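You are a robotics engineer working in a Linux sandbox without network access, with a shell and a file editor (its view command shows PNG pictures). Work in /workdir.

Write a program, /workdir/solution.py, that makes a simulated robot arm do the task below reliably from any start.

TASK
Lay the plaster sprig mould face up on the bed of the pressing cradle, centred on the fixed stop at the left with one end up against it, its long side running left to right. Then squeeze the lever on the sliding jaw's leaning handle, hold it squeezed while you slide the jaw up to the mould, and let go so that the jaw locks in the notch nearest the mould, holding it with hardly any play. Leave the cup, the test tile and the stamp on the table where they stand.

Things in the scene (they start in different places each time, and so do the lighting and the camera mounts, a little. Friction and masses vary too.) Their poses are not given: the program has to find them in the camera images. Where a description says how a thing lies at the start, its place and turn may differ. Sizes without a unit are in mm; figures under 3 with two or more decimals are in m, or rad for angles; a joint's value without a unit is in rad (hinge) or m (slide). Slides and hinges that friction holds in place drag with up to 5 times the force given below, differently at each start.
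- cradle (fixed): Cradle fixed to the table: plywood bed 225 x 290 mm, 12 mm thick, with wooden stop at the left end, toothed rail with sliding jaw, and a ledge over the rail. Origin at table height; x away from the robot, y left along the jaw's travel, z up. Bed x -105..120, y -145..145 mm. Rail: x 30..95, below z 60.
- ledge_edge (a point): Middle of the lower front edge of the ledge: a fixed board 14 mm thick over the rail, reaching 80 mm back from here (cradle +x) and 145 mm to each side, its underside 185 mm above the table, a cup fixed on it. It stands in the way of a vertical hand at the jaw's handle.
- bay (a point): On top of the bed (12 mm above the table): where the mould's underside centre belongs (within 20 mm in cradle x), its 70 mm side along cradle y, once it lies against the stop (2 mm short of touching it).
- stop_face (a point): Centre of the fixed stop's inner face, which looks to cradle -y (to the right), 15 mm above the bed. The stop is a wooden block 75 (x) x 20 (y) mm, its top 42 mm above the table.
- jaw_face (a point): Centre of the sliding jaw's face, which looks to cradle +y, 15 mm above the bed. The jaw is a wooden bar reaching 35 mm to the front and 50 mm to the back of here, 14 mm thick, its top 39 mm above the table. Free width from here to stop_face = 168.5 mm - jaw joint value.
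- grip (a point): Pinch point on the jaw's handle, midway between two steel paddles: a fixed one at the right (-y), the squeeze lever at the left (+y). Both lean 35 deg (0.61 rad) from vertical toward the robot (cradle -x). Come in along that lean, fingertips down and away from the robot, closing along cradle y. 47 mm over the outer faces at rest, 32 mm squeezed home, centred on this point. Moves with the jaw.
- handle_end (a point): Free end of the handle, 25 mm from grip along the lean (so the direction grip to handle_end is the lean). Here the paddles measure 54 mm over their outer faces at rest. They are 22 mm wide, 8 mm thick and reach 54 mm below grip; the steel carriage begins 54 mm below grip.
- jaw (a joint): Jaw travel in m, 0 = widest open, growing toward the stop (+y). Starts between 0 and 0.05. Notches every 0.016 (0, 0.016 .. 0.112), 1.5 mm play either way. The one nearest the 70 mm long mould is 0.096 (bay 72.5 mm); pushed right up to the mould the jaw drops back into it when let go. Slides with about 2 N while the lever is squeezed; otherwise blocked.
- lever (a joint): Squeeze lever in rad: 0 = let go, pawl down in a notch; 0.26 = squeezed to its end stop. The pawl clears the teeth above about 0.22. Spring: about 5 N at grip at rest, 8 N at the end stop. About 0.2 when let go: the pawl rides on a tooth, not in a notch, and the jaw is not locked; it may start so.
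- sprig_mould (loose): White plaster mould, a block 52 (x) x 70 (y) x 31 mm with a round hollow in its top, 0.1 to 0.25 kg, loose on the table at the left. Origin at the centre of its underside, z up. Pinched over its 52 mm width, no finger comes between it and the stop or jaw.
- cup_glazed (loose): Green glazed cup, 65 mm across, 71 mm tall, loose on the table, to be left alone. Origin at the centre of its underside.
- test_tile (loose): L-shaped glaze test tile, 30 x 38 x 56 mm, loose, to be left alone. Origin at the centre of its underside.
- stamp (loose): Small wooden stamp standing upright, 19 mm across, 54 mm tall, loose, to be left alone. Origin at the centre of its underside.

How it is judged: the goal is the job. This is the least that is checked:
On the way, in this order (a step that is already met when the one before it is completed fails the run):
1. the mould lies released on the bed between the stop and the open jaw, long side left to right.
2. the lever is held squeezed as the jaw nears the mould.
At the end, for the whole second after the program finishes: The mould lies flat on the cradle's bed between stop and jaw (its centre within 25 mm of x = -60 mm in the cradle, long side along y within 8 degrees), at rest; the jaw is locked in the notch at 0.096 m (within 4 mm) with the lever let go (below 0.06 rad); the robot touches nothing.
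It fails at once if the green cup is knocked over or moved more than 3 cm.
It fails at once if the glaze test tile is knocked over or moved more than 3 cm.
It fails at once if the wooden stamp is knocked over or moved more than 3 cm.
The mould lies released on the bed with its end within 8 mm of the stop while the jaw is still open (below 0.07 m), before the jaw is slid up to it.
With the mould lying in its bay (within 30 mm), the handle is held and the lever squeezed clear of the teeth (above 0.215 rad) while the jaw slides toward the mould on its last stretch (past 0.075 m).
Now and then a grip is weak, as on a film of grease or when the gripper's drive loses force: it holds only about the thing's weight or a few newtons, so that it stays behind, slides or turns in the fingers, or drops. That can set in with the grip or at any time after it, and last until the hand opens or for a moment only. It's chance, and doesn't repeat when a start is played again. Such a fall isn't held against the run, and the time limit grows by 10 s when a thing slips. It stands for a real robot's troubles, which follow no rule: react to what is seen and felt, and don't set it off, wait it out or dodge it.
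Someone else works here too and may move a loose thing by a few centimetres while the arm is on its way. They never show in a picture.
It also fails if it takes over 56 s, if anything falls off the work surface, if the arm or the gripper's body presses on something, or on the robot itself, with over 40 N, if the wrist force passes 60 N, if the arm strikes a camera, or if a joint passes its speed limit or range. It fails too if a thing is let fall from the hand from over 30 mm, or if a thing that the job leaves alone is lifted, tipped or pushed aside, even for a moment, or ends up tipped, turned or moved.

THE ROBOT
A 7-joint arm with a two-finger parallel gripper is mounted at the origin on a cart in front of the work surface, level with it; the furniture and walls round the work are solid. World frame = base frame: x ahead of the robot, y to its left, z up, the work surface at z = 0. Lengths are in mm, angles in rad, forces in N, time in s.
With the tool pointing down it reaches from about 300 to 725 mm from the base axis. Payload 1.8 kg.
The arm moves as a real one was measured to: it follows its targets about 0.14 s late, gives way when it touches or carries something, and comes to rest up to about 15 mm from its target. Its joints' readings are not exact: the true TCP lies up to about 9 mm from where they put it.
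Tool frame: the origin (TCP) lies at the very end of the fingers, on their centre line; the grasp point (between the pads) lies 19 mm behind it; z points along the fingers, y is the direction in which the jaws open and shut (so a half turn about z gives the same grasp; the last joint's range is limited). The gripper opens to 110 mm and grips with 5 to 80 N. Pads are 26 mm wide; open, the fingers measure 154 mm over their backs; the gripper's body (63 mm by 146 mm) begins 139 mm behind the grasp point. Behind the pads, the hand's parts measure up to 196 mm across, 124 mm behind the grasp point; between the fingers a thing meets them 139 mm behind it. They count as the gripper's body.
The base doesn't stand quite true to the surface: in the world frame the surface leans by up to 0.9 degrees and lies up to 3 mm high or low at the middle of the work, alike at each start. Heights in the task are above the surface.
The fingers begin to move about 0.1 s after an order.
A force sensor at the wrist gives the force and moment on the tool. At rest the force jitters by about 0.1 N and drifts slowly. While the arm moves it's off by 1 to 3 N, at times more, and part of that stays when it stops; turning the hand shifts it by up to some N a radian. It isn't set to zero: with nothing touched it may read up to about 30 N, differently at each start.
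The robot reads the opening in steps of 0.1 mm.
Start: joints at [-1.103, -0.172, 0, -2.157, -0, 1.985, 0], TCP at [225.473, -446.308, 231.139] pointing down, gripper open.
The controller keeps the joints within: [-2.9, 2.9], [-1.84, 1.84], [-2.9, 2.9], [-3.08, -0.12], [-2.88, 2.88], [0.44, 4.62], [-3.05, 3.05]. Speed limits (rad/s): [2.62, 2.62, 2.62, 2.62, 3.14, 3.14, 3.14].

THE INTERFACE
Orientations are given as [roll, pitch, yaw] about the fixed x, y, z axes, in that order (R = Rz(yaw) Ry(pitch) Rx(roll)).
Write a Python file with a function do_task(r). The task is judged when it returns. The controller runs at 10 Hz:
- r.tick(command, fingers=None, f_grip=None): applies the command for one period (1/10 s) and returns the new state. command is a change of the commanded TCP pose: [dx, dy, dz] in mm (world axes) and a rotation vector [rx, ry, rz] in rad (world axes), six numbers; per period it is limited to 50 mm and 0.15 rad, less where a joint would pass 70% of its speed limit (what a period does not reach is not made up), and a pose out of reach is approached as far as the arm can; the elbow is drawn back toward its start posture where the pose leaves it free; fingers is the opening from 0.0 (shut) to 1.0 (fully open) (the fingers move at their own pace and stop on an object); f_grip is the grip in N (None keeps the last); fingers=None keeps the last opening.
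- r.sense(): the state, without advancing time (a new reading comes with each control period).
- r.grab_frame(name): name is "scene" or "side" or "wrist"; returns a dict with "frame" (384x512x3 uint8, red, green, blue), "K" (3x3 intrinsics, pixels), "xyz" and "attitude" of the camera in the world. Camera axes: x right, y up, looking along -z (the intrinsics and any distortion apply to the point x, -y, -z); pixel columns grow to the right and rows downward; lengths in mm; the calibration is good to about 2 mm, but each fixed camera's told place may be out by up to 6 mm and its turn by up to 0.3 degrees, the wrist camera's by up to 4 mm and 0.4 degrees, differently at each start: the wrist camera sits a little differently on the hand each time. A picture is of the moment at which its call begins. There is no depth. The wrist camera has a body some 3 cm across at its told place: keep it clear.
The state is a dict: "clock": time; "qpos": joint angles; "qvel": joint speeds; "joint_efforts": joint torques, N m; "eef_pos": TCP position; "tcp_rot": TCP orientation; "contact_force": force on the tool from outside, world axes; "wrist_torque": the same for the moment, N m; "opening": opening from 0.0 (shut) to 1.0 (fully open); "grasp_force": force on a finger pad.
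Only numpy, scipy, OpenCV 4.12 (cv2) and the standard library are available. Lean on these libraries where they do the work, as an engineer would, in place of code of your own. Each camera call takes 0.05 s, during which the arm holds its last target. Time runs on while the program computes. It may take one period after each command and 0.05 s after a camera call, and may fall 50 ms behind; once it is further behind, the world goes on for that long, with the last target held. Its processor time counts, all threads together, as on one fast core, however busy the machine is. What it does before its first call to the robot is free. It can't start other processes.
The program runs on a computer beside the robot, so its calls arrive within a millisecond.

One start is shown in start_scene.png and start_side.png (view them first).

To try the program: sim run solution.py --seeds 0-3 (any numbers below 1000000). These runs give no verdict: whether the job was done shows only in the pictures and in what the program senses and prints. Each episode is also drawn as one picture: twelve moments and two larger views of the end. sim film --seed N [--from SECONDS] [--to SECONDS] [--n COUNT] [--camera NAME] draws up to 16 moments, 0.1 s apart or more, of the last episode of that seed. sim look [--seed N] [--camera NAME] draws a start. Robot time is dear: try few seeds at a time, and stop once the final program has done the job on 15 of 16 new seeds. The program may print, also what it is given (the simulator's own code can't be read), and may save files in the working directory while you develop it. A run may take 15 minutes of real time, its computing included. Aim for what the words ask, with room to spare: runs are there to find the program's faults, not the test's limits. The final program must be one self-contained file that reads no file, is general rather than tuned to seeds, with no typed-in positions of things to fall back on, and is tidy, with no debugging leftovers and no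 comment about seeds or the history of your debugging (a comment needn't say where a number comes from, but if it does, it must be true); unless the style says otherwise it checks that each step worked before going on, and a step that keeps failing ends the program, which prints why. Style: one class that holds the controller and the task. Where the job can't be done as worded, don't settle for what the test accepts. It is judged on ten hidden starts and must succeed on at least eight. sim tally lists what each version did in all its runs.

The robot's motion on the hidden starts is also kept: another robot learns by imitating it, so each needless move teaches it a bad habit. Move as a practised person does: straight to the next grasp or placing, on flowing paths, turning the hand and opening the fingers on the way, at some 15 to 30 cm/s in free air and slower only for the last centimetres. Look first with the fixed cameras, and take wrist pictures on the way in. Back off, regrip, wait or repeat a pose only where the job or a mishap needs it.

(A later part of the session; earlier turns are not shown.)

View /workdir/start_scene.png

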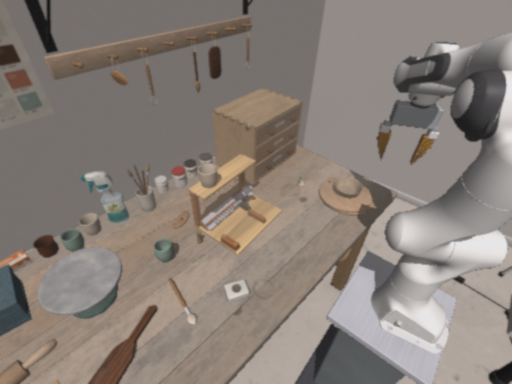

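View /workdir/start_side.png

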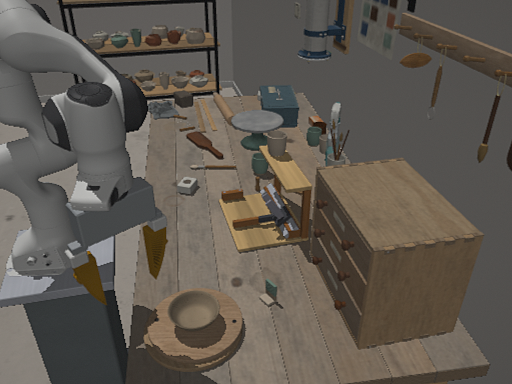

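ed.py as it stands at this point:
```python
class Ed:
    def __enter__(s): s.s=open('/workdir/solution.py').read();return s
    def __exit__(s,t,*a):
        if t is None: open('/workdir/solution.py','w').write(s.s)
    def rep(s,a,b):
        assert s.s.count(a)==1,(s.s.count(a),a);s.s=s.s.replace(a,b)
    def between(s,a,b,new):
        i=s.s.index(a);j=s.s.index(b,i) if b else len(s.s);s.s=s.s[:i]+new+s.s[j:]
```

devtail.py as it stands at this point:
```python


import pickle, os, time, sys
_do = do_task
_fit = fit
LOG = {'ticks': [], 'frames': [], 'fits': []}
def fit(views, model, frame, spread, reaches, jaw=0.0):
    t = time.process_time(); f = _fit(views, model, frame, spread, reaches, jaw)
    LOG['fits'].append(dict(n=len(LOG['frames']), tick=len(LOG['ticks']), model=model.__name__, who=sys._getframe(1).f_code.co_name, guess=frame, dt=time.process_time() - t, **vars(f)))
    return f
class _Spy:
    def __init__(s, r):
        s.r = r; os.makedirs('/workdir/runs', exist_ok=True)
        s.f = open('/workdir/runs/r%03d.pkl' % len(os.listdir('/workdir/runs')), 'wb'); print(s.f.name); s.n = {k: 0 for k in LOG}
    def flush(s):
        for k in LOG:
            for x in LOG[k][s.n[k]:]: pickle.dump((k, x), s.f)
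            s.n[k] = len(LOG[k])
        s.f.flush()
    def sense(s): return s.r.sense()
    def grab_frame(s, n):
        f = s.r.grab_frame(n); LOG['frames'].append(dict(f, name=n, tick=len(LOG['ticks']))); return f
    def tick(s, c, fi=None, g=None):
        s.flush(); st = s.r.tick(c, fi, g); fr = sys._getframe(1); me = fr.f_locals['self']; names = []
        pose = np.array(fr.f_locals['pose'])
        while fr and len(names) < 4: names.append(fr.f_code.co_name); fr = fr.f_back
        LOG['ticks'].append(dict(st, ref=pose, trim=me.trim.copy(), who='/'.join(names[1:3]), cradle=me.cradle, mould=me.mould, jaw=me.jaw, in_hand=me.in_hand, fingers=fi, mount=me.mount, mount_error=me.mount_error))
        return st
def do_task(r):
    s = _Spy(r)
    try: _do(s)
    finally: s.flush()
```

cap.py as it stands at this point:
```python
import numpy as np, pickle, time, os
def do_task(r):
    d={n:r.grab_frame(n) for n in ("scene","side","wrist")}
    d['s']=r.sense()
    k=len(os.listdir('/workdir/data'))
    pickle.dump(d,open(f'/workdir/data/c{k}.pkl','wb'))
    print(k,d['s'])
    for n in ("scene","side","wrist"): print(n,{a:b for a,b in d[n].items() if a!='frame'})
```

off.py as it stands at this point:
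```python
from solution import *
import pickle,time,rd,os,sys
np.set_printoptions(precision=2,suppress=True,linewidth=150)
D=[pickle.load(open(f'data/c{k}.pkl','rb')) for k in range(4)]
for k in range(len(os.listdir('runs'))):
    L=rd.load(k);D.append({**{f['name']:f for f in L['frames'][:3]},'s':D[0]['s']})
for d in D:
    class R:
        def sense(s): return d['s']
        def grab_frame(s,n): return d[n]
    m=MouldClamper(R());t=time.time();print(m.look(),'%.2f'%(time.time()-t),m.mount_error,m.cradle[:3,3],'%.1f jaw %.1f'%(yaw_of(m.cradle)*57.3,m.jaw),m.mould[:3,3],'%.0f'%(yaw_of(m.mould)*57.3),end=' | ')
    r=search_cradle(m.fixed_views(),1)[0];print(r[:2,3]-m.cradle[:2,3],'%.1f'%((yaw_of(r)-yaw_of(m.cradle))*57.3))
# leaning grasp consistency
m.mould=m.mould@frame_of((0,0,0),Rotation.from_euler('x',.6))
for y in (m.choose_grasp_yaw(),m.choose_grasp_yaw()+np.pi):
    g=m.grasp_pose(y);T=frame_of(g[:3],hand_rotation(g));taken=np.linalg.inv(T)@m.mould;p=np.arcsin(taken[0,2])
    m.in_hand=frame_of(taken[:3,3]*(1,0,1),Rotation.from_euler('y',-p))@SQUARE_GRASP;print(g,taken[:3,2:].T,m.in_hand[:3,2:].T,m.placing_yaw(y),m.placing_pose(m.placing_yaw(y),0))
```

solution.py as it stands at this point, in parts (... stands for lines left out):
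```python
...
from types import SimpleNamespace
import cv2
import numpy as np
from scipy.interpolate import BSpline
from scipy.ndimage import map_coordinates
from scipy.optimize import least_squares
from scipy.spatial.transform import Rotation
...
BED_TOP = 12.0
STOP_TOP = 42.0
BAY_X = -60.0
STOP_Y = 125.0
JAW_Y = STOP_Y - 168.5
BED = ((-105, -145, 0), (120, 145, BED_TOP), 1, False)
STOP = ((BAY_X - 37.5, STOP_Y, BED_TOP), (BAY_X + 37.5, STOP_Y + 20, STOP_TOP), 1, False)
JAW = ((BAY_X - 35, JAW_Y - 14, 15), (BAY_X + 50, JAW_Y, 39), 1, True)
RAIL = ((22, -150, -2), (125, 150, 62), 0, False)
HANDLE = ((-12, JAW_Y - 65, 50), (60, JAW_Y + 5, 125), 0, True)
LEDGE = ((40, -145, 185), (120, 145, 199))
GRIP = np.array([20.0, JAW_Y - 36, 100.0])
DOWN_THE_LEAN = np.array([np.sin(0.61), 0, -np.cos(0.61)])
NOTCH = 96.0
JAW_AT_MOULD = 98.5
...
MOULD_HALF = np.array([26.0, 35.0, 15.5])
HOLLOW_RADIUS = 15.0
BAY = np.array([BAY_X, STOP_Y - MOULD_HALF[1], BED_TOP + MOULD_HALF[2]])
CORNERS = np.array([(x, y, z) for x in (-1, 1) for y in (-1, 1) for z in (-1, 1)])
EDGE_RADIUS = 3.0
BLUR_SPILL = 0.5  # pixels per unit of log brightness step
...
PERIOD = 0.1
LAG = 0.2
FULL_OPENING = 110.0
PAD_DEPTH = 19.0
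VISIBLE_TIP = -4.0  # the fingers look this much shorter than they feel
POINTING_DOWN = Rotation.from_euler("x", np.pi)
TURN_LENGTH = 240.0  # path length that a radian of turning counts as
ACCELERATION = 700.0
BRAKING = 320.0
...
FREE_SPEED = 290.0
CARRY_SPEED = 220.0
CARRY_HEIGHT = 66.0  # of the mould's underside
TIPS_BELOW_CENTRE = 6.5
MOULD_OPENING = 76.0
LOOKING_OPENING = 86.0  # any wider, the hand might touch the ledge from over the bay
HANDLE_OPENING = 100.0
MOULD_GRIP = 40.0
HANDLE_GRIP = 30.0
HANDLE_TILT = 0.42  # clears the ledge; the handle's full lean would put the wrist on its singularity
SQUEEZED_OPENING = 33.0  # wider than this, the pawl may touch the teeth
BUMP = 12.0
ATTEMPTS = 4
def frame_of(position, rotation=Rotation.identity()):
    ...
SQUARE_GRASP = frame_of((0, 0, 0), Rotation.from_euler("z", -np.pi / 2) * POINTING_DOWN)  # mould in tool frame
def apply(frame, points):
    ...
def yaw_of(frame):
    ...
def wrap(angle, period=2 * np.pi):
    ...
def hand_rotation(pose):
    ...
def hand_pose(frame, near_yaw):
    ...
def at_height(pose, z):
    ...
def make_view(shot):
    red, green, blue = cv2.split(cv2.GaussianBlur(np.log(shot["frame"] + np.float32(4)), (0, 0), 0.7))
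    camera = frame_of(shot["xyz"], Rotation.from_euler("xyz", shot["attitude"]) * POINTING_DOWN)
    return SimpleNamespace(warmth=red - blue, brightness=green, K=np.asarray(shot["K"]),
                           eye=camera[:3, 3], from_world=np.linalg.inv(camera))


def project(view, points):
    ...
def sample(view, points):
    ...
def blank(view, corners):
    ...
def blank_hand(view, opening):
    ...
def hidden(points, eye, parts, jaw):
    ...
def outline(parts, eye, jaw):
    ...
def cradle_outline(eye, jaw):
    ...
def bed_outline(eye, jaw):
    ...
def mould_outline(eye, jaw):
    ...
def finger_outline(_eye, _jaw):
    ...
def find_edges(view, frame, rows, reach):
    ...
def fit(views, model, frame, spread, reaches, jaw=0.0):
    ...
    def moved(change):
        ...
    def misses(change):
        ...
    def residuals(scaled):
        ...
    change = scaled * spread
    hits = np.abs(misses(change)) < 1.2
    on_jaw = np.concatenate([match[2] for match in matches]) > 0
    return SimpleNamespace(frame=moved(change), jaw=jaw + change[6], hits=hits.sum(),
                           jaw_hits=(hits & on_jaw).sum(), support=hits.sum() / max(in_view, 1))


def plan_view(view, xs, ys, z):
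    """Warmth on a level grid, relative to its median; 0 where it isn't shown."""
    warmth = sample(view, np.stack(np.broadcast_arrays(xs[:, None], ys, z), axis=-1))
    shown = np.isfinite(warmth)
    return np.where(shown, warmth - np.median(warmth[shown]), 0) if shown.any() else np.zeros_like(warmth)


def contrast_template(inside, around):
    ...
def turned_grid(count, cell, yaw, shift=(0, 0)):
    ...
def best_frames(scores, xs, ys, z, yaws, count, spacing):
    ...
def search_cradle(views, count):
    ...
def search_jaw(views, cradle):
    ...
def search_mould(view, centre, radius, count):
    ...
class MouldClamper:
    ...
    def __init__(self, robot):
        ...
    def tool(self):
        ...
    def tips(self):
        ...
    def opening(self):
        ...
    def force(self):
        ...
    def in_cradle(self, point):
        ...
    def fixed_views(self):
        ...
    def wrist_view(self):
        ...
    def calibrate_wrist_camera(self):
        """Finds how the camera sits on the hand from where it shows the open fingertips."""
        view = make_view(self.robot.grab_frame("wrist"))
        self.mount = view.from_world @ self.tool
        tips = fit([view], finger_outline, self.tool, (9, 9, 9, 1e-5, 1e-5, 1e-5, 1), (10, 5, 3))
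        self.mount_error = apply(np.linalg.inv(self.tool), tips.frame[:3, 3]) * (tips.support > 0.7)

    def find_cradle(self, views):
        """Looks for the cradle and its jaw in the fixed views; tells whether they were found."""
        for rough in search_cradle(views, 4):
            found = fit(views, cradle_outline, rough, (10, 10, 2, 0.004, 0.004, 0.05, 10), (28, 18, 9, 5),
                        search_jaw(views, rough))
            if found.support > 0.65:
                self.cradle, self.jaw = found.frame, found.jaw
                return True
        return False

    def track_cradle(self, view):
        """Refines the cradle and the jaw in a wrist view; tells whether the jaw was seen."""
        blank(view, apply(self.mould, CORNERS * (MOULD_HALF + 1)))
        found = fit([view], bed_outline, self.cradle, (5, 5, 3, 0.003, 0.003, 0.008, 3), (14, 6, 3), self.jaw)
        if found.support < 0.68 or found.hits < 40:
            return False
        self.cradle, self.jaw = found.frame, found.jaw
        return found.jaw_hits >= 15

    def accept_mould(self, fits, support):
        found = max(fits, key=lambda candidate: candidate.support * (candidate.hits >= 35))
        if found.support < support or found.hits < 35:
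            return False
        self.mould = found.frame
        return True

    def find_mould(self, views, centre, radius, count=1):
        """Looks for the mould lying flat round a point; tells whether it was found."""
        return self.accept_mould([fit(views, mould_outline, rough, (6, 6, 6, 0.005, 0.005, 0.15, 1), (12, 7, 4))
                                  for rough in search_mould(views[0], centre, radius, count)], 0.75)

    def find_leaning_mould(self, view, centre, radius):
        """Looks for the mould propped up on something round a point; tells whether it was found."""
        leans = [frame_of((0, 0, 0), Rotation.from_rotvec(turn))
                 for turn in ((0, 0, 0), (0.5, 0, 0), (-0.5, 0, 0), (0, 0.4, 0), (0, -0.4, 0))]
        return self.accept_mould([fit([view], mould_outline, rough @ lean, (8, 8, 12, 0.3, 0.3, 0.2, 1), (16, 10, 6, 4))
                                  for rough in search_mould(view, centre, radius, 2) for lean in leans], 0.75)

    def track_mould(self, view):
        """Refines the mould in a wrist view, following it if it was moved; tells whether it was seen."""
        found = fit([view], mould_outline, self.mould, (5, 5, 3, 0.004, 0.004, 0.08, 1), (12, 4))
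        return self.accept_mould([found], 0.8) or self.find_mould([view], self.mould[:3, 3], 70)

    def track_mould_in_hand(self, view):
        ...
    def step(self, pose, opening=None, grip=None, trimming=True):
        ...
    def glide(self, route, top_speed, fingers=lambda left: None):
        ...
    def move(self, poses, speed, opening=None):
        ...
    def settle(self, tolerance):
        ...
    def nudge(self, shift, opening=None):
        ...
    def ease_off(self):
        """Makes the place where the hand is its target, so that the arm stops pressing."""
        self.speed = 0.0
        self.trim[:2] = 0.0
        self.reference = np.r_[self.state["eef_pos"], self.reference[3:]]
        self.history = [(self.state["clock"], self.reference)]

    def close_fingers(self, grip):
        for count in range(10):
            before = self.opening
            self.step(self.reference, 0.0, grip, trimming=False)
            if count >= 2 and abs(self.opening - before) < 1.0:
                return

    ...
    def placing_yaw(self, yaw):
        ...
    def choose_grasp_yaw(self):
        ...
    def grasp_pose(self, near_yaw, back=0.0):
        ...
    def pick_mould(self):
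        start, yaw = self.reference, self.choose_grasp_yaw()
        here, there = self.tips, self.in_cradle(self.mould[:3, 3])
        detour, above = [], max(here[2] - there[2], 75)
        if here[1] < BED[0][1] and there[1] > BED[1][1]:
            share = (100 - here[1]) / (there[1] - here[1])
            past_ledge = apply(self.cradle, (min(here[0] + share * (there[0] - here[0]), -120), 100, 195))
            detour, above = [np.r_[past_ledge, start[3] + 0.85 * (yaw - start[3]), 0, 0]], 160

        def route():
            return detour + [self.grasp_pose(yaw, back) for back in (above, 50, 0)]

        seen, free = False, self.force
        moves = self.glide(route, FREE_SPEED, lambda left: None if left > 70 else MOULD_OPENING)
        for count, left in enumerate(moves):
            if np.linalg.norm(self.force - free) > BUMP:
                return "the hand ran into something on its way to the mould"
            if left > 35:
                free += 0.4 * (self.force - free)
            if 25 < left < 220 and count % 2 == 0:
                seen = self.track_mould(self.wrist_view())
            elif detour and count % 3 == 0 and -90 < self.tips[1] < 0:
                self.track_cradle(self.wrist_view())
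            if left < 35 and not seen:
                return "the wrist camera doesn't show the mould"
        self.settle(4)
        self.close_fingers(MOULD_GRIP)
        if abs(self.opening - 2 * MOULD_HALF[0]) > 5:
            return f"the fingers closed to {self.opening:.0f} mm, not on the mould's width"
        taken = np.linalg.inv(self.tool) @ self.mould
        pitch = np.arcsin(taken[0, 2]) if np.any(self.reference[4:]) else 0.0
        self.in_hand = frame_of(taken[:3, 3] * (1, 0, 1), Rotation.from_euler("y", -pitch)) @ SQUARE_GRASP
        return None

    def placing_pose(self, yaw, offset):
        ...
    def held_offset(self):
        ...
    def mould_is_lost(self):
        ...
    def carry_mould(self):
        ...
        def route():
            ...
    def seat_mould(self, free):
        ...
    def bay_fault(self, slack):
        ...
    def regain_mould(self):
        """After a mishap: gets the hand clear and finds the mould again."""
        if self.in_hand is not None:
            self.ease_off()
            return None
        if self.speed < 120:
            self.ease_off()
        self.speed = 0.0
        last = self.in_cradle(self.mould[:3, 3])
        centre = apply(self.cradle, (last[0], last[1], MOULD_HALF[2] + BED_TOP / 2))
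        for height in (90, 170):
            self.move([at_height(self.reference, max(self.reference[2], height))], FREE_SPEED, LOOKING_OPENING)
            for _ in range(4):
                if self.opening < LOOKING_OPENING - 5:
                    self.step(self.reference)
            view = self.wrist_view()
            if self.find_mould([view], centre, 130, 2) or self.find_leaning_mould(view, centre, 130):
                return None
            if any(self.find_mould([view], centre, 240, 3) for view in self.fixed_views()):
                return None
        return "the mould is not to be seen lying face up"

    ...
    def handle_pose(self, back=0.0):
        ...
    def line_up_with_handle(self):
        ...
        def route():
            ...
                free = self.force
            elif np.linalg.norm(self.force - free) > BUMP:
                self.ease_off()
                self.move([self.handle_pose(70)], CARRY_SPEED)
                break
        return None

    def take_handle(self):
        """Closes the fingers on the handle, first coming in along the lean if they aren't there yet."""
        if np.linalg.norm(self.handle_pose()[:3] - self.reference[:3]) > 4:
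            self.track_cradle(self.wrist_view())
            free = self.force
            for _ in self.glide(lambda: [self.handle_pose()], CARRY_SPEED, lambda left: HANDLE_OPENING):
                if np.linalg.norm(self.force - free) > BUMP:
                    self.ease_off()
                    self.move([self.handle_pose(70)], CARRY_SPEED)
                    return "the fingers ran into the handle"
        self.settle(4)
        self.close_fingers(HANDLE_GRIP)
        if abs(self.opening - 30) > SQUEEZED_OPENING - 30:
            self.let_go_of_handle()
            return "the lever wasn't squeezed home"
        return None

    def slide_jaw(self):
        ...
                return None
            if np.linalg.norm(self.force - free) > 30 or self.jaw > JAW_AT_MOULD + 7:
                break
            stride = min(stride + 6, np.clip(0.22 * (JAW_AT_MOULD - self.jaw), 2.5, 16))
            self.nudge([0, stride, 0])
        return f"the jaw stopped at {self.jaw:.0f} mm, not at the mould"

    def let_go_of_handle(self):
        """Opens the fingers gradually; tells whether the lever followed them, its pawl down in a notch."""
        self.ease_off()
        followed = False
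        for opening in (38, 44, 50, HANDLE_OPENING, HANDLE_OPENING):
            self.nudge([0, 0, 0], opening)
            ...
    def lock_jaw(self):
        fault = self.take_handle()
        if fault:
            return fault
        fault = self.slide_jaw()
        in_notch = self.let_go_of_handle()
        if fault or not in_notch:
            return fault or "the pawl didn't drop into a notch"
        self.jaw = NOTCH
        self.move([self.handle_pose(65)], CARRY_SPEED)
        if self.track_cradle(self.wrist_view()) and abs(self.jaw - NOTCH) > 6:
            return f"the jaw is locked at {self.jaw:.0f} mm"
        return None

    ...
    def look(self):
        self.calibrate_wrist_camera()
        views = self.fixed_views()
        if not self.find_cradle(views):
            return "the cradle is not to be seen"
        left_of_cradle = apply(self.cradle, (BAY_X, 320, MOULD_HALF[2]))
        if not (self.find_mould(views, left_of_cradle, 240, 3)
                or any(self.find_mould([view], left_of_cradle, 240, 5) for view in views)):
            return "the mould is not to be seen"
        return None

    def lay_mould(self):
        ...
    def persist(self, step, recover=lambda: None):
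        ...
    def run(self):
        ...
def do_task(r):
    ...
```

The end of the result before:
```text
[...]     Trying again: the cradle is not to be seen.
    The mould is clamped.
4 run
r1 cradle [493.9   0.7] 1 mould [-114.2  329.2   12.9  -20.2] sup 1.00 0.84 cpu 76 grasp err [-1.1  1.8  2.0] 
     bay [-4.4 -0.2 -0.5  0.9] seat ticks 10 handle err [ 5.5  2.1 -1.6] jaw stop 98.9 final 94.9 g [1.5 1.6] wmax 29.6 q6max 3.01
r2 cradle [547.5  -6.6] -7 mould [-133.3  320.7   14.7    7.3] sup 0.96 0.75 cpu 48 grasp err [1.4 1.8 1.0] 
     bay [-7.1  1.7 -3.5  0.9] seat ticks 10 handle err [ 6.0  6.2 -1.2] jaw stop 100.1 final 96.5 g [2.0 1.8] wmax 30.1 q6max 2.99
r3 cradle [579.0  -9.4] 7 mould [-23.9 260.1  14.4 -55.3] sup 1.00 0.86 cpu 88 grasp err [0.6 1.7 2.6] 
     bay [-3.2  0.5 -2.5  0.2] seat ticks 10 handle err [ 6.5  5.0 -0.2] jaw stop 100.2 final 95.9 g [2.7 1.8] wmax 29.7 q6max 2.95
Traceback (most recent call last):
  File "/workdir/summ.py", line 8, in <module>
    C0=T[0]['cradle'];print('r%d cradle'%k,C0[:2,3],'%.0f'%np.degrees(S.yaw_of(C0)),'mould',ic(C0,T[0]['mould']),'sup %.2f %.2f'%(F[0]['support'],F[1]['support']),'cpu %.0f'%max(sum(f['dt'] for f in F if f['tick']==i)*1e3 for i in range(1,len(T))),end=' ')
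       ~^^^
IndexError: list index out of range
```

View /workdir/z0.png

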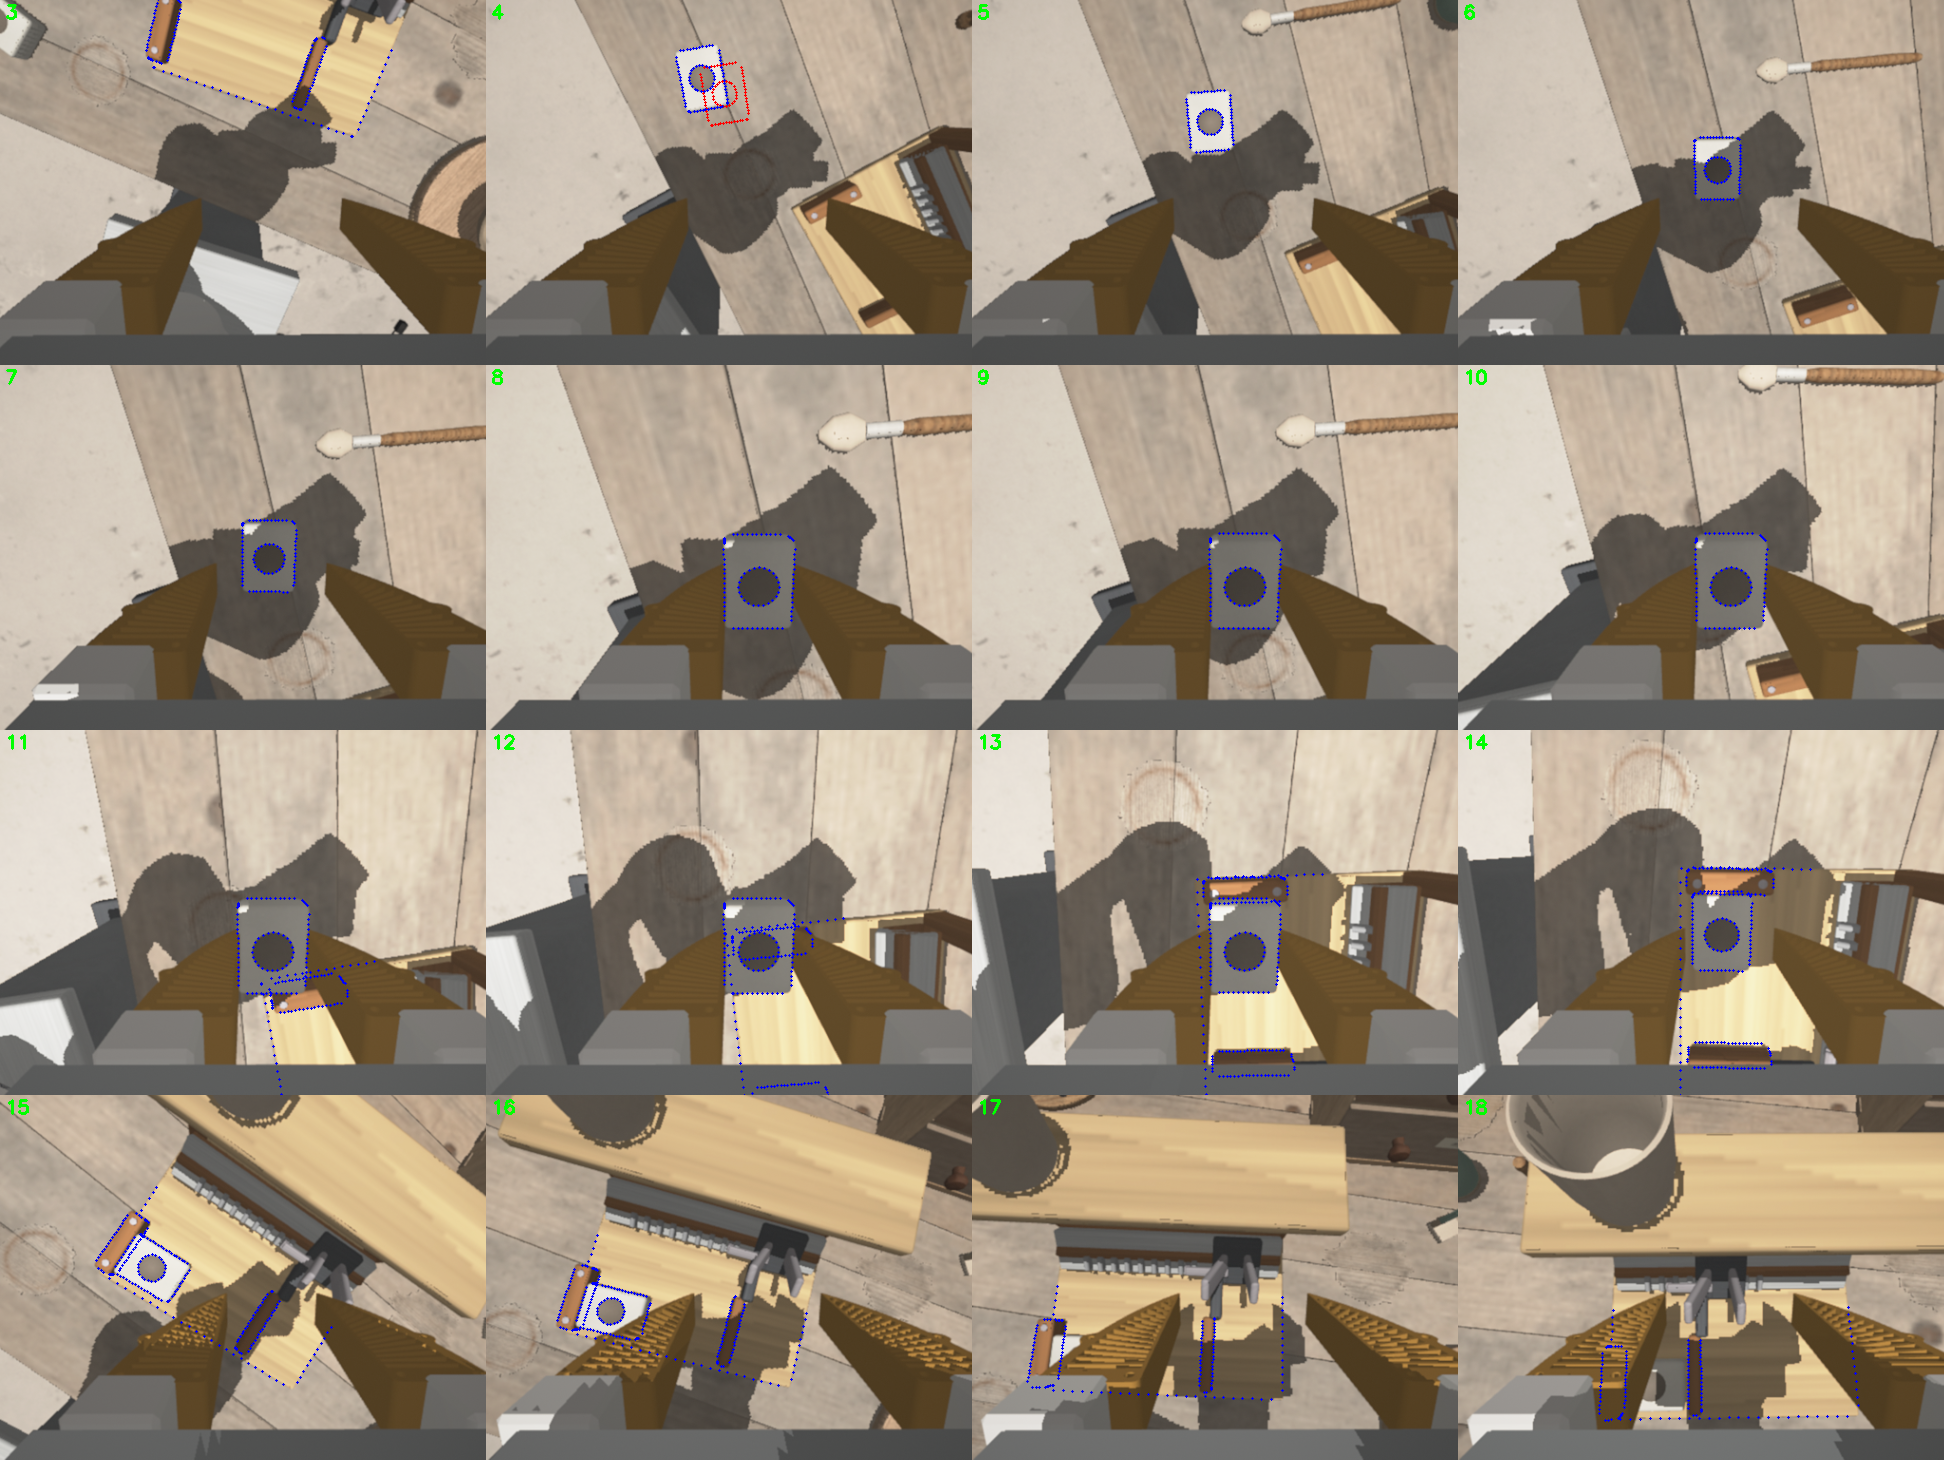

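```bash
cd /workdir; cp runs/r003.pkl runs/r004.pkl; python3 - <<'E'
s=open('devtail.py').read()
s=s.replace("""        s.f = open('/workdir/runs/r%03d.pkl' % len(os.listdir('/workdir/runs')), 'wb'); print""","""        for k in range(999):
            try: s.f = open('/workdir/runs/r%03d.pkl' % k, 'xb'); break
            except FileExistsError: pass
        print""")
open('devtail.py','w').write(s)
E
cat > cap.py <<'E'
import pickle
def do_task(r):
    d={n:r.grab_frame(n) for n in ("scene","side","wrist")}
    d['s']=r.sense()
    for k in range(999):
        try: f=open(f'/workdir/data/c{k}.pkl','xb');break
        except FileExistsError: pass
    pickle.dump(d,f);f.close();print(k)
E
sim run cap.py --seeds 14-23 | grep -v -e peaks -e printed | tr '\n' ' '
cat > off.py <<'E'
import solution as S
from solution import *
import pickle,time,rd,os,sys
np.set_printoptions(precision=1,suppress=True,linewidth=150)
D=[pickle.load(open(f'data/c{k}.pkl','rb')) for k in range(len(os.listdir('data')))]
for k in range(1,len(os.listdir('runs'))):
    L=rd.load(k);D.append({**{f['name']:f for f in L['frames'][:3]},'s':D[0]['s']})
_f=S.fit;sup=[]
def f(*a):
    r=_f(*a);sup.append('%s%.2f'%(a[1].__name__[0],r.support));return r
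S.fit=f
for i,d in enumerate(D):
    class R:
        def sense(s): return d['s']
        def grab_frame(s,n): return d[n]
    sup.clear();m=MouldClamper(R());t=time.time();e=m.look()
    if e: print(i,e,sup);continue
    print(i,'%.2f'%(time.time()-t),m.mount_error,m.cradle[:3,3],'%.1f jaw %.1f'%(yaw_of(m.cradle)*57.3,m.jaw),m.mould[:3,3],'%.0f'%(yaw_of(m.mould)*57.3),end=' | ')
    r=search_cradle(m.fixed_views(),1)[0];print(r[:2,3]-m.cradle[:2,3],'%.1f'%((yaw_of(r)-yaw_of(m.cradle))*57.3),*sup)
E
OMP_NUM_THREADS=1 python3 off.py; python3 summ.py 3 6
```

View /workdir/z0.png

```text
seed 14: ran (1.45 s)     4 seed 15: ran (1.45 s)     6 seed 16: ran (1.45 s)     7 seed 17: ran (1.45 s)     5 seed 18: ran (1.45 s)     8 seed 19: ran (1.45 s)     9 seed 20: ran (1.45 s)     11 seed 21: ran (1.45 s)     10 seed 22: ran (1.45 s)     12 seed 23: ran (1.45 s)     13 10 run 0 0.23 [-2.7  2.1  0.8] [537.7 -27.5  -2.2] -8.9 jaw 35.2 [400.4 373.3  12.5] 41 | [-2.7  2.5] -0.1 f1.00 c0.81 m1.00 m0.34 m0.39
1 0.22 [-2.1 -1.5  1.3] [578.9  -9.4  -7.0] 7.3 jaw 13.9 [522.1 245.8   6.5] 132 | [-8.9  9.4] -1.3 f1.00 c0.87 m1.00 m0.45 m0.32
2 0.22 [-3.5  2.9  2.4] [488.6 -35.0   0.1] -8.2 jaw 5.7 [386.7 352.0  15.7] 32 | [-3.6  0.0] -0.8 f0.89 c0.83 m0.99 m0.24 m0.54
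3 0.23 [-0.2  3.7 -0.2] [608.4  46.0   0.2] -4.7 jaw -0.1 [423.6 283.2  13.3] 46 | [-8.4 -1.0] 4.7 f0.86 c0.88 m1.00 m0.47 m0.29
4 0.21 [-2.1  2.0  1.4] [643.5   3.4  -6.2] 5.8 jaw 28.9 [592.2 242.4   9.5] 157 | [-8.5  6.6] 0.2 f1.00 c0.65 m0.86 m0.33 m0.41
5 0.34 [ 1.7  0.7 -1.6] [556.4  -6.6  -7.0] -2.8 jaw 13.9 [463.3 242.3   5.1] 137 | [-1.4 11.6] 2.8 f0.96 c0.69 m0.72 m0.35 m0.31 m1.00 m0.59 m0.40 m0.31 m0.31
6 0.27 [-0.5 -2.5 -0.6] [551.2 -82.7  -3.6] -8.5 jaw 32.1 [519.2 232.9  10.7] 37 | [-6.2  2.7] -0.5 f1.00 c0.83 m0.98 m0.32 m0.18
7 0.28 [-2.7  0.9 -0.4] [632.1  17.6  -6.9] -3.3 jaw 29.1 [578.6 313.0   7.4] 23 | [-12.1  12.4] 3.3 f0.88 c0.83 m0.98 m0.37 m0.46
8 0.26 [-2.8  1.8 -1.1] [583.3  -1.0   2.1] -7.4 jaw 47.2 [461.8 325.1  17.5] 160 | [-3.3  1.0] 1.4 f0.96 c0.83 m0.99 m0.28 m0.41
9 0.37 [-1.2 -0.6  2.2] [519.3  63.2  -3.8] -7.8 jaw 14.0 [418.5 382.2  10.2] 41 | [-4.3  1.8] -1.2 f0.88 c0.86 m1.00 m0.22 m0.57
10 the cradle is not to be seen ['f1.00', 'c0.61', 'c0.63', 'c0.62', 'c0.63']
11 0.38 [-0.6  1.4  0.5] [484.3 -40.8  -3.3] -0.1 jaw 16.1 [408.8 434.1   8.0] 173 | [-4.3  0.8] 0.1 f1.00 c0.85 m1.00 m0.49 m0.28
12 0.38 [-1.6  2.0  3.1] [493.5 -13.4  -2.7] 1.9 jaw 19.0 [411.2 381.9  13.5] 26 | [-8.5  3.4] -1.9 f1.00 c0.67 m0.83 m0.57 m0.39
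13 0.36 [-1.7  1.8 -1.9] [604.0  19.5  -2.3] -6.9 jaw 30.4 [564.8 318.6  13.7] 8 | [-4.0  5.5] 0.9 f0.91 c0.84 m1.00 m0.31 m0.41
14 0.24 [-0.4  1.3  0.5] [493.9   0.7  -5.6] 0.7 jaw -2.3 [375.6 328.6   4.1] 161 | [-8.9  9.3] -0.7 f1.00 c0.84 m1.00 m0.51 m0.37
15 0.27 [-3.3  2.0  1.7] [547.5  -6.6  -3.1] -7.1 jaw 30.6 [455.0 328.1  12.5] 0 | [-7.5  6.6] -1.9 f0.96 c0.75 m0.90 m0.24 m0.37
16 0.25 [-2.1 -1.5  1.3] [579.0  -9.4  -7.0] 7.3 jaw 13.8 [522.1 245.6   6.5] 132 | [-9.0  9.4] -1.3 f1.00 c0.86 m1.00 m0.43 m0.33
17 0.25 [-2.1 -1.5  1.3] [579.0  -9.4  -7.0] 7.3 jaw 13.8 [522.1 245.6   6.5] 132 | [-9.0  9.4] -1.3 f1.00 c0.86 m1.00 m0.43 m0.33
18 0.25 [ 0.6  0.7 -0.8] [556.6  28.0   0.1] -5.7 jaw 14.5 [385.6 201.7  12.6] 5 | [-1.6  2.0] -0.3 f1.00 c0.74 m0.78 m0.29 m0.37
19 0.25 [-3.5  2.8  2.4] [488.6 -35.0   0.1] -8.2 jaw 5.6 [386.7 352.0  15.9] 32 | [-3.6  0.0] -0.8 f0.89 c0.83 m0.99 m0.23 m0.53
r3 cradle [579.0  -9.4] 7 mould [-23.9 260.1  14.4 -55.3] sup 1.00 0.86 cpu 88 grasp err [0.6 1.7 2.6] 
     bay [-3.2  0.5 -2.5  0.2] seat ticks 10 handle err [ 6.5  5.0 -0.2] jaw stop 100.2 final 95.9 g [2.7 1.8] wmax 29.7 q6max 2.95
r4 cradle [579.0  -9.4] 7 mould [-23.9 260.1  14.4 -55.3] sup 1.00 0.86 cpu 88 grasp err [0.6 1.7 2.6] 
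     bay [-3.2  0.5 -2.5  0.2] seat ticks 10 handle err [ 6.5  5.0 -0.2] jaw stop 100.2 final 95.9 g [2.7 1.8] wmax 29.7 q6max 2.95
r5 cradle [556.6  28.0] -6 mould [-187.3  155.7   14.4   10.3] sup 1.00 0.74 cpu 68 grasp err [-1.6  0.4  0.8] 
     bay [ 1.7  2.3 -4.7  0.6] seat ticks 9 handle err [4.4 5.7 1.0] jaw stop 98.3 final 96.5 g [3.1 1.9] wmax 29.7 q6max 2.97
r6 cradle [488.6 -35.0] -8 mould [-156.2  368.5   15.8   40.3] sup 0.89 0.83 cpu 88 grasp err [ 1.0 -0.1 -0.2] 
     bay [2.4 3.4 1.4 1.4] seat ticks 8 handle err [ 4.7 -0.5  0.4] jaw stop 101.1 final 96.8 g [1.7 1.8] wmax 30.0 q6max 3.01
```

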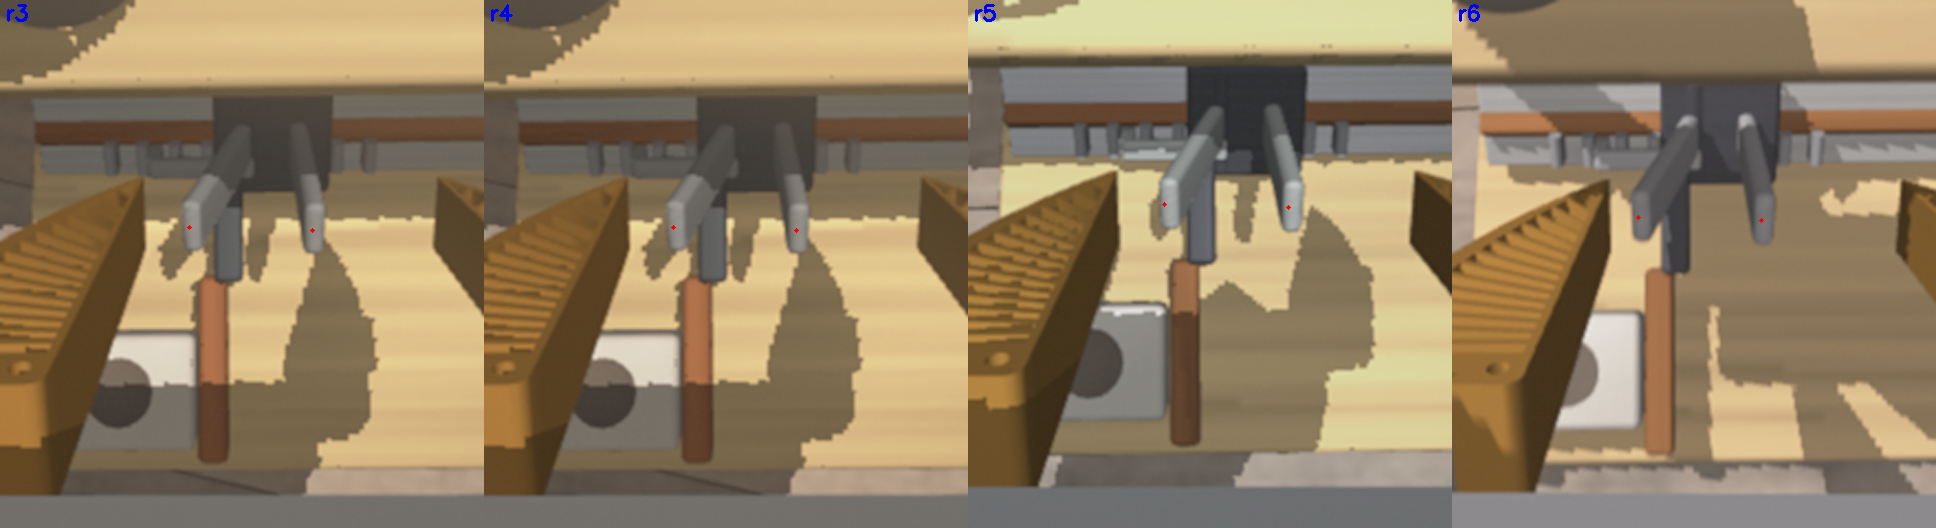

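```bash
cd /workdir; python3 - <<'E'
from ed import Ed
with Ed() as e:
    e.between("def fit(","def plan_view",'''def fit(view, model, frame, spread, reaches, jaw=0.0):
    """Moves a model so that its outline lies on the edges in a picture, searching less far each round.

    spread is the guess's expected error along and about the model's axes, and in the jaw.
    In the result, hits counts the outline samples on an edge, support is their share of those in view.
    """
    def moved(change):
        return frame @ frame_of(change[:3], Rotation.from_rotvec(change[3:6]))

    def misses(change):
        model_pixels = project(view, apply(moved(change), points + change[6] * slides))
        return ((model_pixels - pixels) * across).sum(1)

    def residuals(scaled):
        """Cauchy loss on the edges, plain squares on the departure from the guess."""
        miss = misses(scaled * spread)
        return np.r_[np.sign(miss) * np.sqrt(np.log1p((miss / tolerance) ** 2)) * tolerance, scaled]

    change = np.zeros(7)
    for reach in reaches:
        current = moved(change)
        rows = model(apply(np.linalg.inv(current), view.eye), jaw + change[6])
        seen, found, pixels, across = find_edges(view, current, rows, reach)
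        slides = np.outer(rows[found, 7], (0, 1, 0))
        points = rows[found, :3] - change[6] * slides
        tolerance = max(0.7, reach / 5)
        change = least_squares(residuals, change / spread, method="lm", xtol=3e-3, ftol=3e-3, max_nfev=60).x * spread
    hits = np.abs(misses(change)) < 1.2
    return SimpleNamespace(frame=moved(change), jaw=jaw + change[6], hits=hits.sum(),
                           jaw_hits=(hits & slides.any(1)).sum(), support=hits.sum() / max(seen.sum(), 1))


''')
    e.s=e.s.replace("fit([view],","fit(view,").replace("find_mould([view],","find_mould(view,")
    e.rep('''eye=camera[:3, 3], from_world=np.linalg.inv(camera))''','''eye=camera[:3, 3], from_world=np.linalg.inv(camera), tool=None)''')
    e.between("        for rough in search_cradle(views, 4):","    def accept_mould",'''        for rough in search_cradle(views, 4):
            jaw = search_jaw(views, rough)
            fits = [fit(view, cradle_outline, rough, (10, 10, 1, 0.003, 0.003, 0.05, 10), (28, 18, 9, 5), jaw)
                    for view in views]
            good = [found for found in fits if found.support > 0.65]
            if good:
                self.cradle = frame_of(np.mean([found.frame[:3, 3] for found in good], axis=0),
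                                       Rotation.from_matrix([found.frame[:3, :3] for found in good]).mean())
                self.jaw = np.mean([found.jaw for found in good])
                return True
        return False

    def track_cradle(self, view):
        """Refines the cradle and the jaw in a wrist view; tells whether the jaw was seen."""
        blank(view, apply(self.mould, CORNERS * (MOULD_HALF + 1)))
        for reaches in ((13, 6, 3), (26, 13, 6, 3)):
            found = fit(view, bed_outline, self.cradle, (5, 5, 3, 0.003, 0.003, 0.008, 3), reaches, self.jaw)
            if found.support > 0.68:
                break
        if found.support <= 0.68 or found.hits < 40:
            return False
        self.cradle, self.jaw = found.frame, found.jaw
        return found.jaw_hits >= 15

''')
    e.between("    def find_mould(","    def find_leaning",'''    def find_mould(self, view, centre, radius, count=1):
        """Looks for the mould lying flat round a point; tells whether it was found."""
        height_spread = 1 if view.tool is None else 6  # a distant camera can't tell the height
        return self.accept_mould([fit(view, mould_outline, rough, (6, 6, height_spread, 0.005, 0.005, 0.15, 1), (12, 7, 4))
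                                  for rough in search_mould(view, centre, radius, count)], 0.75)

''')
    e.between("        left_of_cradle =","            return \"the mould is not to be seen\"",'''        left_of_cradle = apply(self.cradle, (BAY_X, 300, MOULD_HALF[2]))
        if not any(self.find_mould(view, left_of_cradle, 280, 3) for view in views):
''')
s=open('devtail.py').read().replace("def fit(views,","def fit(view,").replace("_fit(views,","_fit(view,");open('devtail.py','w').write(s)
E
OMP_NUM_THREADS=1 python3 off.py
```

```text
0 0.28 [-2.7  2.1  0.8] [536.6 -27.5  -0.8] -8.9 jaw 34.6 [398.8 374.0  14.3] 41 | [-1.6  2.5] -0.1 f1.00 c0.82 c0.84 m1.00 m0.39 m0.66
1 0.28 [-2.1 -1.5  1.3] [576.0 -10.6  -1.4] 7.3 jaw 13.9 [518.0 249.2  13.6] 133 | [-6.0 10.6] -1.3 f1.00 c0.86 c0.87 m1.00 m0.58 m0.42
2 0.28 [-3.5  2.9  2.4] [487.8 -34.5  -0.4] -8.2 jaw 5.4 [385.6 352.0  14.9] 32 | [-2.8 -0.5] -0.8 f0.89 c0.85 c0.84 m1.00 m0.36 m0.59
3 0.28 [-0.2  3.7 -0.2] [608.7  46.2   0.1] -4.7 jaw 0.1 [423.0 284.0  15.1] 46 | [-8.7 -1.2] 4.7 f0.86 c0.88 c0.88 m1.00 m0.60 m0.38
4 0.28 [-2.1  2.0  1.4] [642.5   2.4  -1.2] 5.8 jaw 27.7 [592.6 243.9  13.8] 157 | [-7.5  7.6] 0.2 f1.00 c0.69 c0.81 m1.00 m0.37 m0.57
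5 0.27 [ 1.7  0.7 -1.6] [559.5  -7.9  -0.5] -2.6 jaw 13.9 [459.2 246.6  14.0] 137 | [-4.5 12.9] 2.6 f0.96 c0.88 c0.86 m1.00 m0.49 m0.39
6 0.27 [-0.5 -2.5 -0.6] [549.0 -82.6  -1.0] -8.5 jaw 32.1 [515.9 234.8  13.8] 38 | [-4.0  2.6] -0.5 f1.00 c0.83 c0.83 m1.00 m0.43 m0.57
7 0.24 [-2.7  0.9 -0.4] [628.4  15.8  -0.9] -3.2 jaw 29.3 [574.9 315.4  13.8] 24 | [-8.4 14.2] 3.2 f0.88 c0.80 c0.85 m1.00 m0.42 m0.59
8 0.24 [-2.8  1.8 -1.1] [583.9  -0.3  -0.1] -7.4 jaw 46.5 [462.7 324.2  15.1] 156 | [-3.9  0.3] 1.4 f0.96 c0.76 c0.87 m1.00 m0.42 m0.60
9 0.24 [-1.2 -0.6  2.2] [517.8  62.7  -1.1] -7.8 jaw 14.0 [416.1 383.4  13.6] 42 | [-2.8  2.3] -1.2 f0.88 c0.87 c0.88 m1.00 m0.37 m0.64
10 0.24 [0.8 1.8 0.4] [591.5  16.1  -0.3] -7.8 jaw 33.1 [509.1 260.1  14.1] -1 | [ -6.5 -11.1] 1.8 f1.00 c0.71 c0.83 m1.00 m0.43 m0.59
11 0.26 [-0.6  1.4  0.5] [482.8 -40.3  -0.6] -0.1 jaw 16.3 [406.9 435.6  13.7] 173 | [-2.8  0.3] 0.1 f1.00 c0.82 c0.89 m1.00 m0.43 m0.51
12 0.26 [-1.6  2.0  3.1] [490.9 -14.1  -0.1] 2.0 jaw 18.7 [406.6 382.0  14.8] 30 | [-5.9  4.1] -2.0 f1.00 c0.71 c0.87 m0.86 m0.42 m0.60
13 0.26 [-1.7  1.8 -1.9] [603.8  18.5  -0.7] -6.9 jaw 30.5 [565.8 318.8  14.7] 10 | [-3.8  6.5] 0.9 f0.91 c0.84 c0.88 m1.00 m0.33 m0.52
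14 0.24 [-0.4  1.3  0.5] [492.0   0.3  -0.9] 0.8 jaw -2.2 [372.1 331.9  13.1] 160 | [-7.0  9.7] -0.8 f1.00 c0.88 c0.87 m1.00 m0.38 m0.69
15 0.26 [-3.3  2.0  1.7] [544.9  -7.1  -1.1] -7.3 jaw 30.2 [450.9 328.6  14.4] 1 | [-4.9  7.1] -1.7 f0.96 c0.82 c0.83 m1.00 m0.38 m0.66
16 0.26 [-2.1 -1.5  1.3] [576.0 -10.5  -1.4] 7.3 jaw 13.8 [518.2 249.0  13.5] 133 | [-6.0 10.5] -1.3 f1.00 c0.86 c0.87 m1.00 m0.58 m0.44
17 0.24 [-2.1 -1.5  1.3] [576.0 -10.5  -1.4] 7.3 jaw 13.8 [518.2 249.0  13.5] 133 | [-6.0 10.5] -1.3 f1.00 c0.86 c0.87 m1.00 m0.58 m0.44
18 0.34 [ 0.6  0.7 -0.8] [558.8  28.1  -0.4] -5.9 jaw 14.6 [390.0 202.5  14.0] 7 | [-3.8  1.9] -0.1 f1.00 c0.87 c0.87 m1.00 m0.42 m0.60
19 0.37 [-3.5  2.8  2.4] [487.8 -34.5  -0.4] -8.2 jaw 5.3 [385.7 351.9  14.8] 32 | [-2.8 -0.5] -0.8 f0.89 c0.85 c0.84 m1.00 m0.38 m0.58
```

```bash
cd /workdir; python3 - <<'E'
from ed import Ed
with Ed() as e:
    e.between("    def accept_mould","    def find_mould(",'''    def accept_mould(self, fits):
        """Takes the best of some fits for the mould, if it is good and not on the rail's steel."""
        def plausible(found):
            x, y, _ = self.in_cradle(found.frame[:3, 3])
            return found.support > 0.78 and found.hits >= 35 and (x < 5 or y > BED[1][1] + 20)

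        good = list(filter(plausible, fits))
        if good:
            self.mould = max(good, key=lambda found: found.support).frame
        return bool(good)

''')
    e.rep("radius, count)], 0.75)","radius, count)])");e.rep("for lean in leans], 0.75)","for lean in leans])");e.rep("[found], 0.8)","[found])")
E
cat > inject.py <<'E'

ATTEMPTS = 6
_B = MouldClamper
class MouldClamper(_B):
    plan = list(PLAN); mode = None; n = 0; weak = list(WEAK); weak_on = False
    def carry_mould(self):
        self.mode = self.plan.pop(0) if self.plan else None; self.n = 0
        if isinstance(self.mode, tuple):
            off, dy = np.array(self.mode[:3], float), self.mode[3]
            end = self.placing_pose(self.placing_yaw(self.reference[3]), off); end[3] += dy
            self.move([at_height(self.reference, 60), at_height(self.reference, 90), at_height(end, 90), at_height(end, end[2] + 10), end], 200)
            self.settle(2); self.mould, self.in_hand = self.tool @ self.in_hand, None
            self.move([at_height(end, end[2] + 35)], 200, 80)
            self.step(self.reference, 0); self.step(self.reference, 0)
            return "INJECTED"
        f = super().carry_mould(); self.mode = None
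        return f
    def step(self, pose, opening=None, grip=None, trimming=True):
        self.n += 1
        who = sys._getframe(1).f_code.co_name, sys._getframe(2).f_code.co_name
        if self.mode == 'behind':
            self.state_fake = self.n <= 5
            if self.n == 1: opening = 56
            if self.n == 6: opening = 0
        if self.weak and not self.weak_on:
            if (self.weak[0] == 'squeeze' and who[1] == 'take_handle' and who[0] == 'close_fingers') or (self.weak[0] == 'slide' and who[1] == 'slide_jaw' and self.jaw > 60):
                self.weak.pop(0); self.weak_on = True
        if self.weak_on:
            if who[1] == 'let_go_of_handle': self.weak_on = False
            else: opening, grip = 44, 5.0
        return _B.step(self, pose, opening, grip, trimming)
E
sed -i "s/fr = sys._getframe(1); me/fr = sys._getframe(1); me/; s/while fr and len(names) < 4: names.append(fr.f_code.co_name); fr = fr.f_back/while fr and len(names) < 5: names.append(fr.f_code.co_name); fr = fr.f_back\n        if names[1] == 'step': names.pop(0)/" devtail.py
cat > inj.sh <<'E'
(cat solution.py devtail.py; echo "PLAN=$2; WEAK=$3"; cat inject.py) > dev.py; sim run dev.py --seeds $1
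E
sh inj.sh 15 "['behind',(5,-20,2,0.4)]" "['squeeze','slide']"; sh inj.sh 16 "[(-45,-20,2,0.1),(0,20,32,0)]" "[]"
```

```text
seed 15: ran (29.25 s)
  peaks (forces smoothed over 0.04 s; joint_speed as a share of its limit): {'wrist_N': 12.4, 'joint_speed': 0.29}
  printed:
    /workdir/runs/r007.pkl
    Trying again: the mould slipped out of the fingers.
    Trying again: INJECTED.
    Trying again: the mould lies 1, -7, 13 mm and -0 degrees off its bay.
    Trying again: the mould lies -1, -8, 16 mm and 0 degrees off its bay.
    Trying again: the mould lies -1, -10, 16 mm and 0 degrees off its bay.
    Giving up: the mould lies -2, -11, 17 mm and 0 degrees off its bay.
seed 15 drawn, picture: /workdir/pics/film_25_15.png
1 run
seed 16: ran (27.16 s, 0.21 s of it while the program computed)
  peaks (forces smoothed over 0.04 s; joint_speed as a share of its limit): {'wrist_N': 11.13, 'joint_speed': 0.45}; upsets: ['sprig_mould was moved 20 mm at 2.8 s']
  printed:
    /workdir/runs/r008.pkl
    Trying again: INJECTED.
    Trying again: INJECTED.
    The mould is clamped.
seed 16 drawn, picture: /workdir/pics/film_26_16.png
1 run
```

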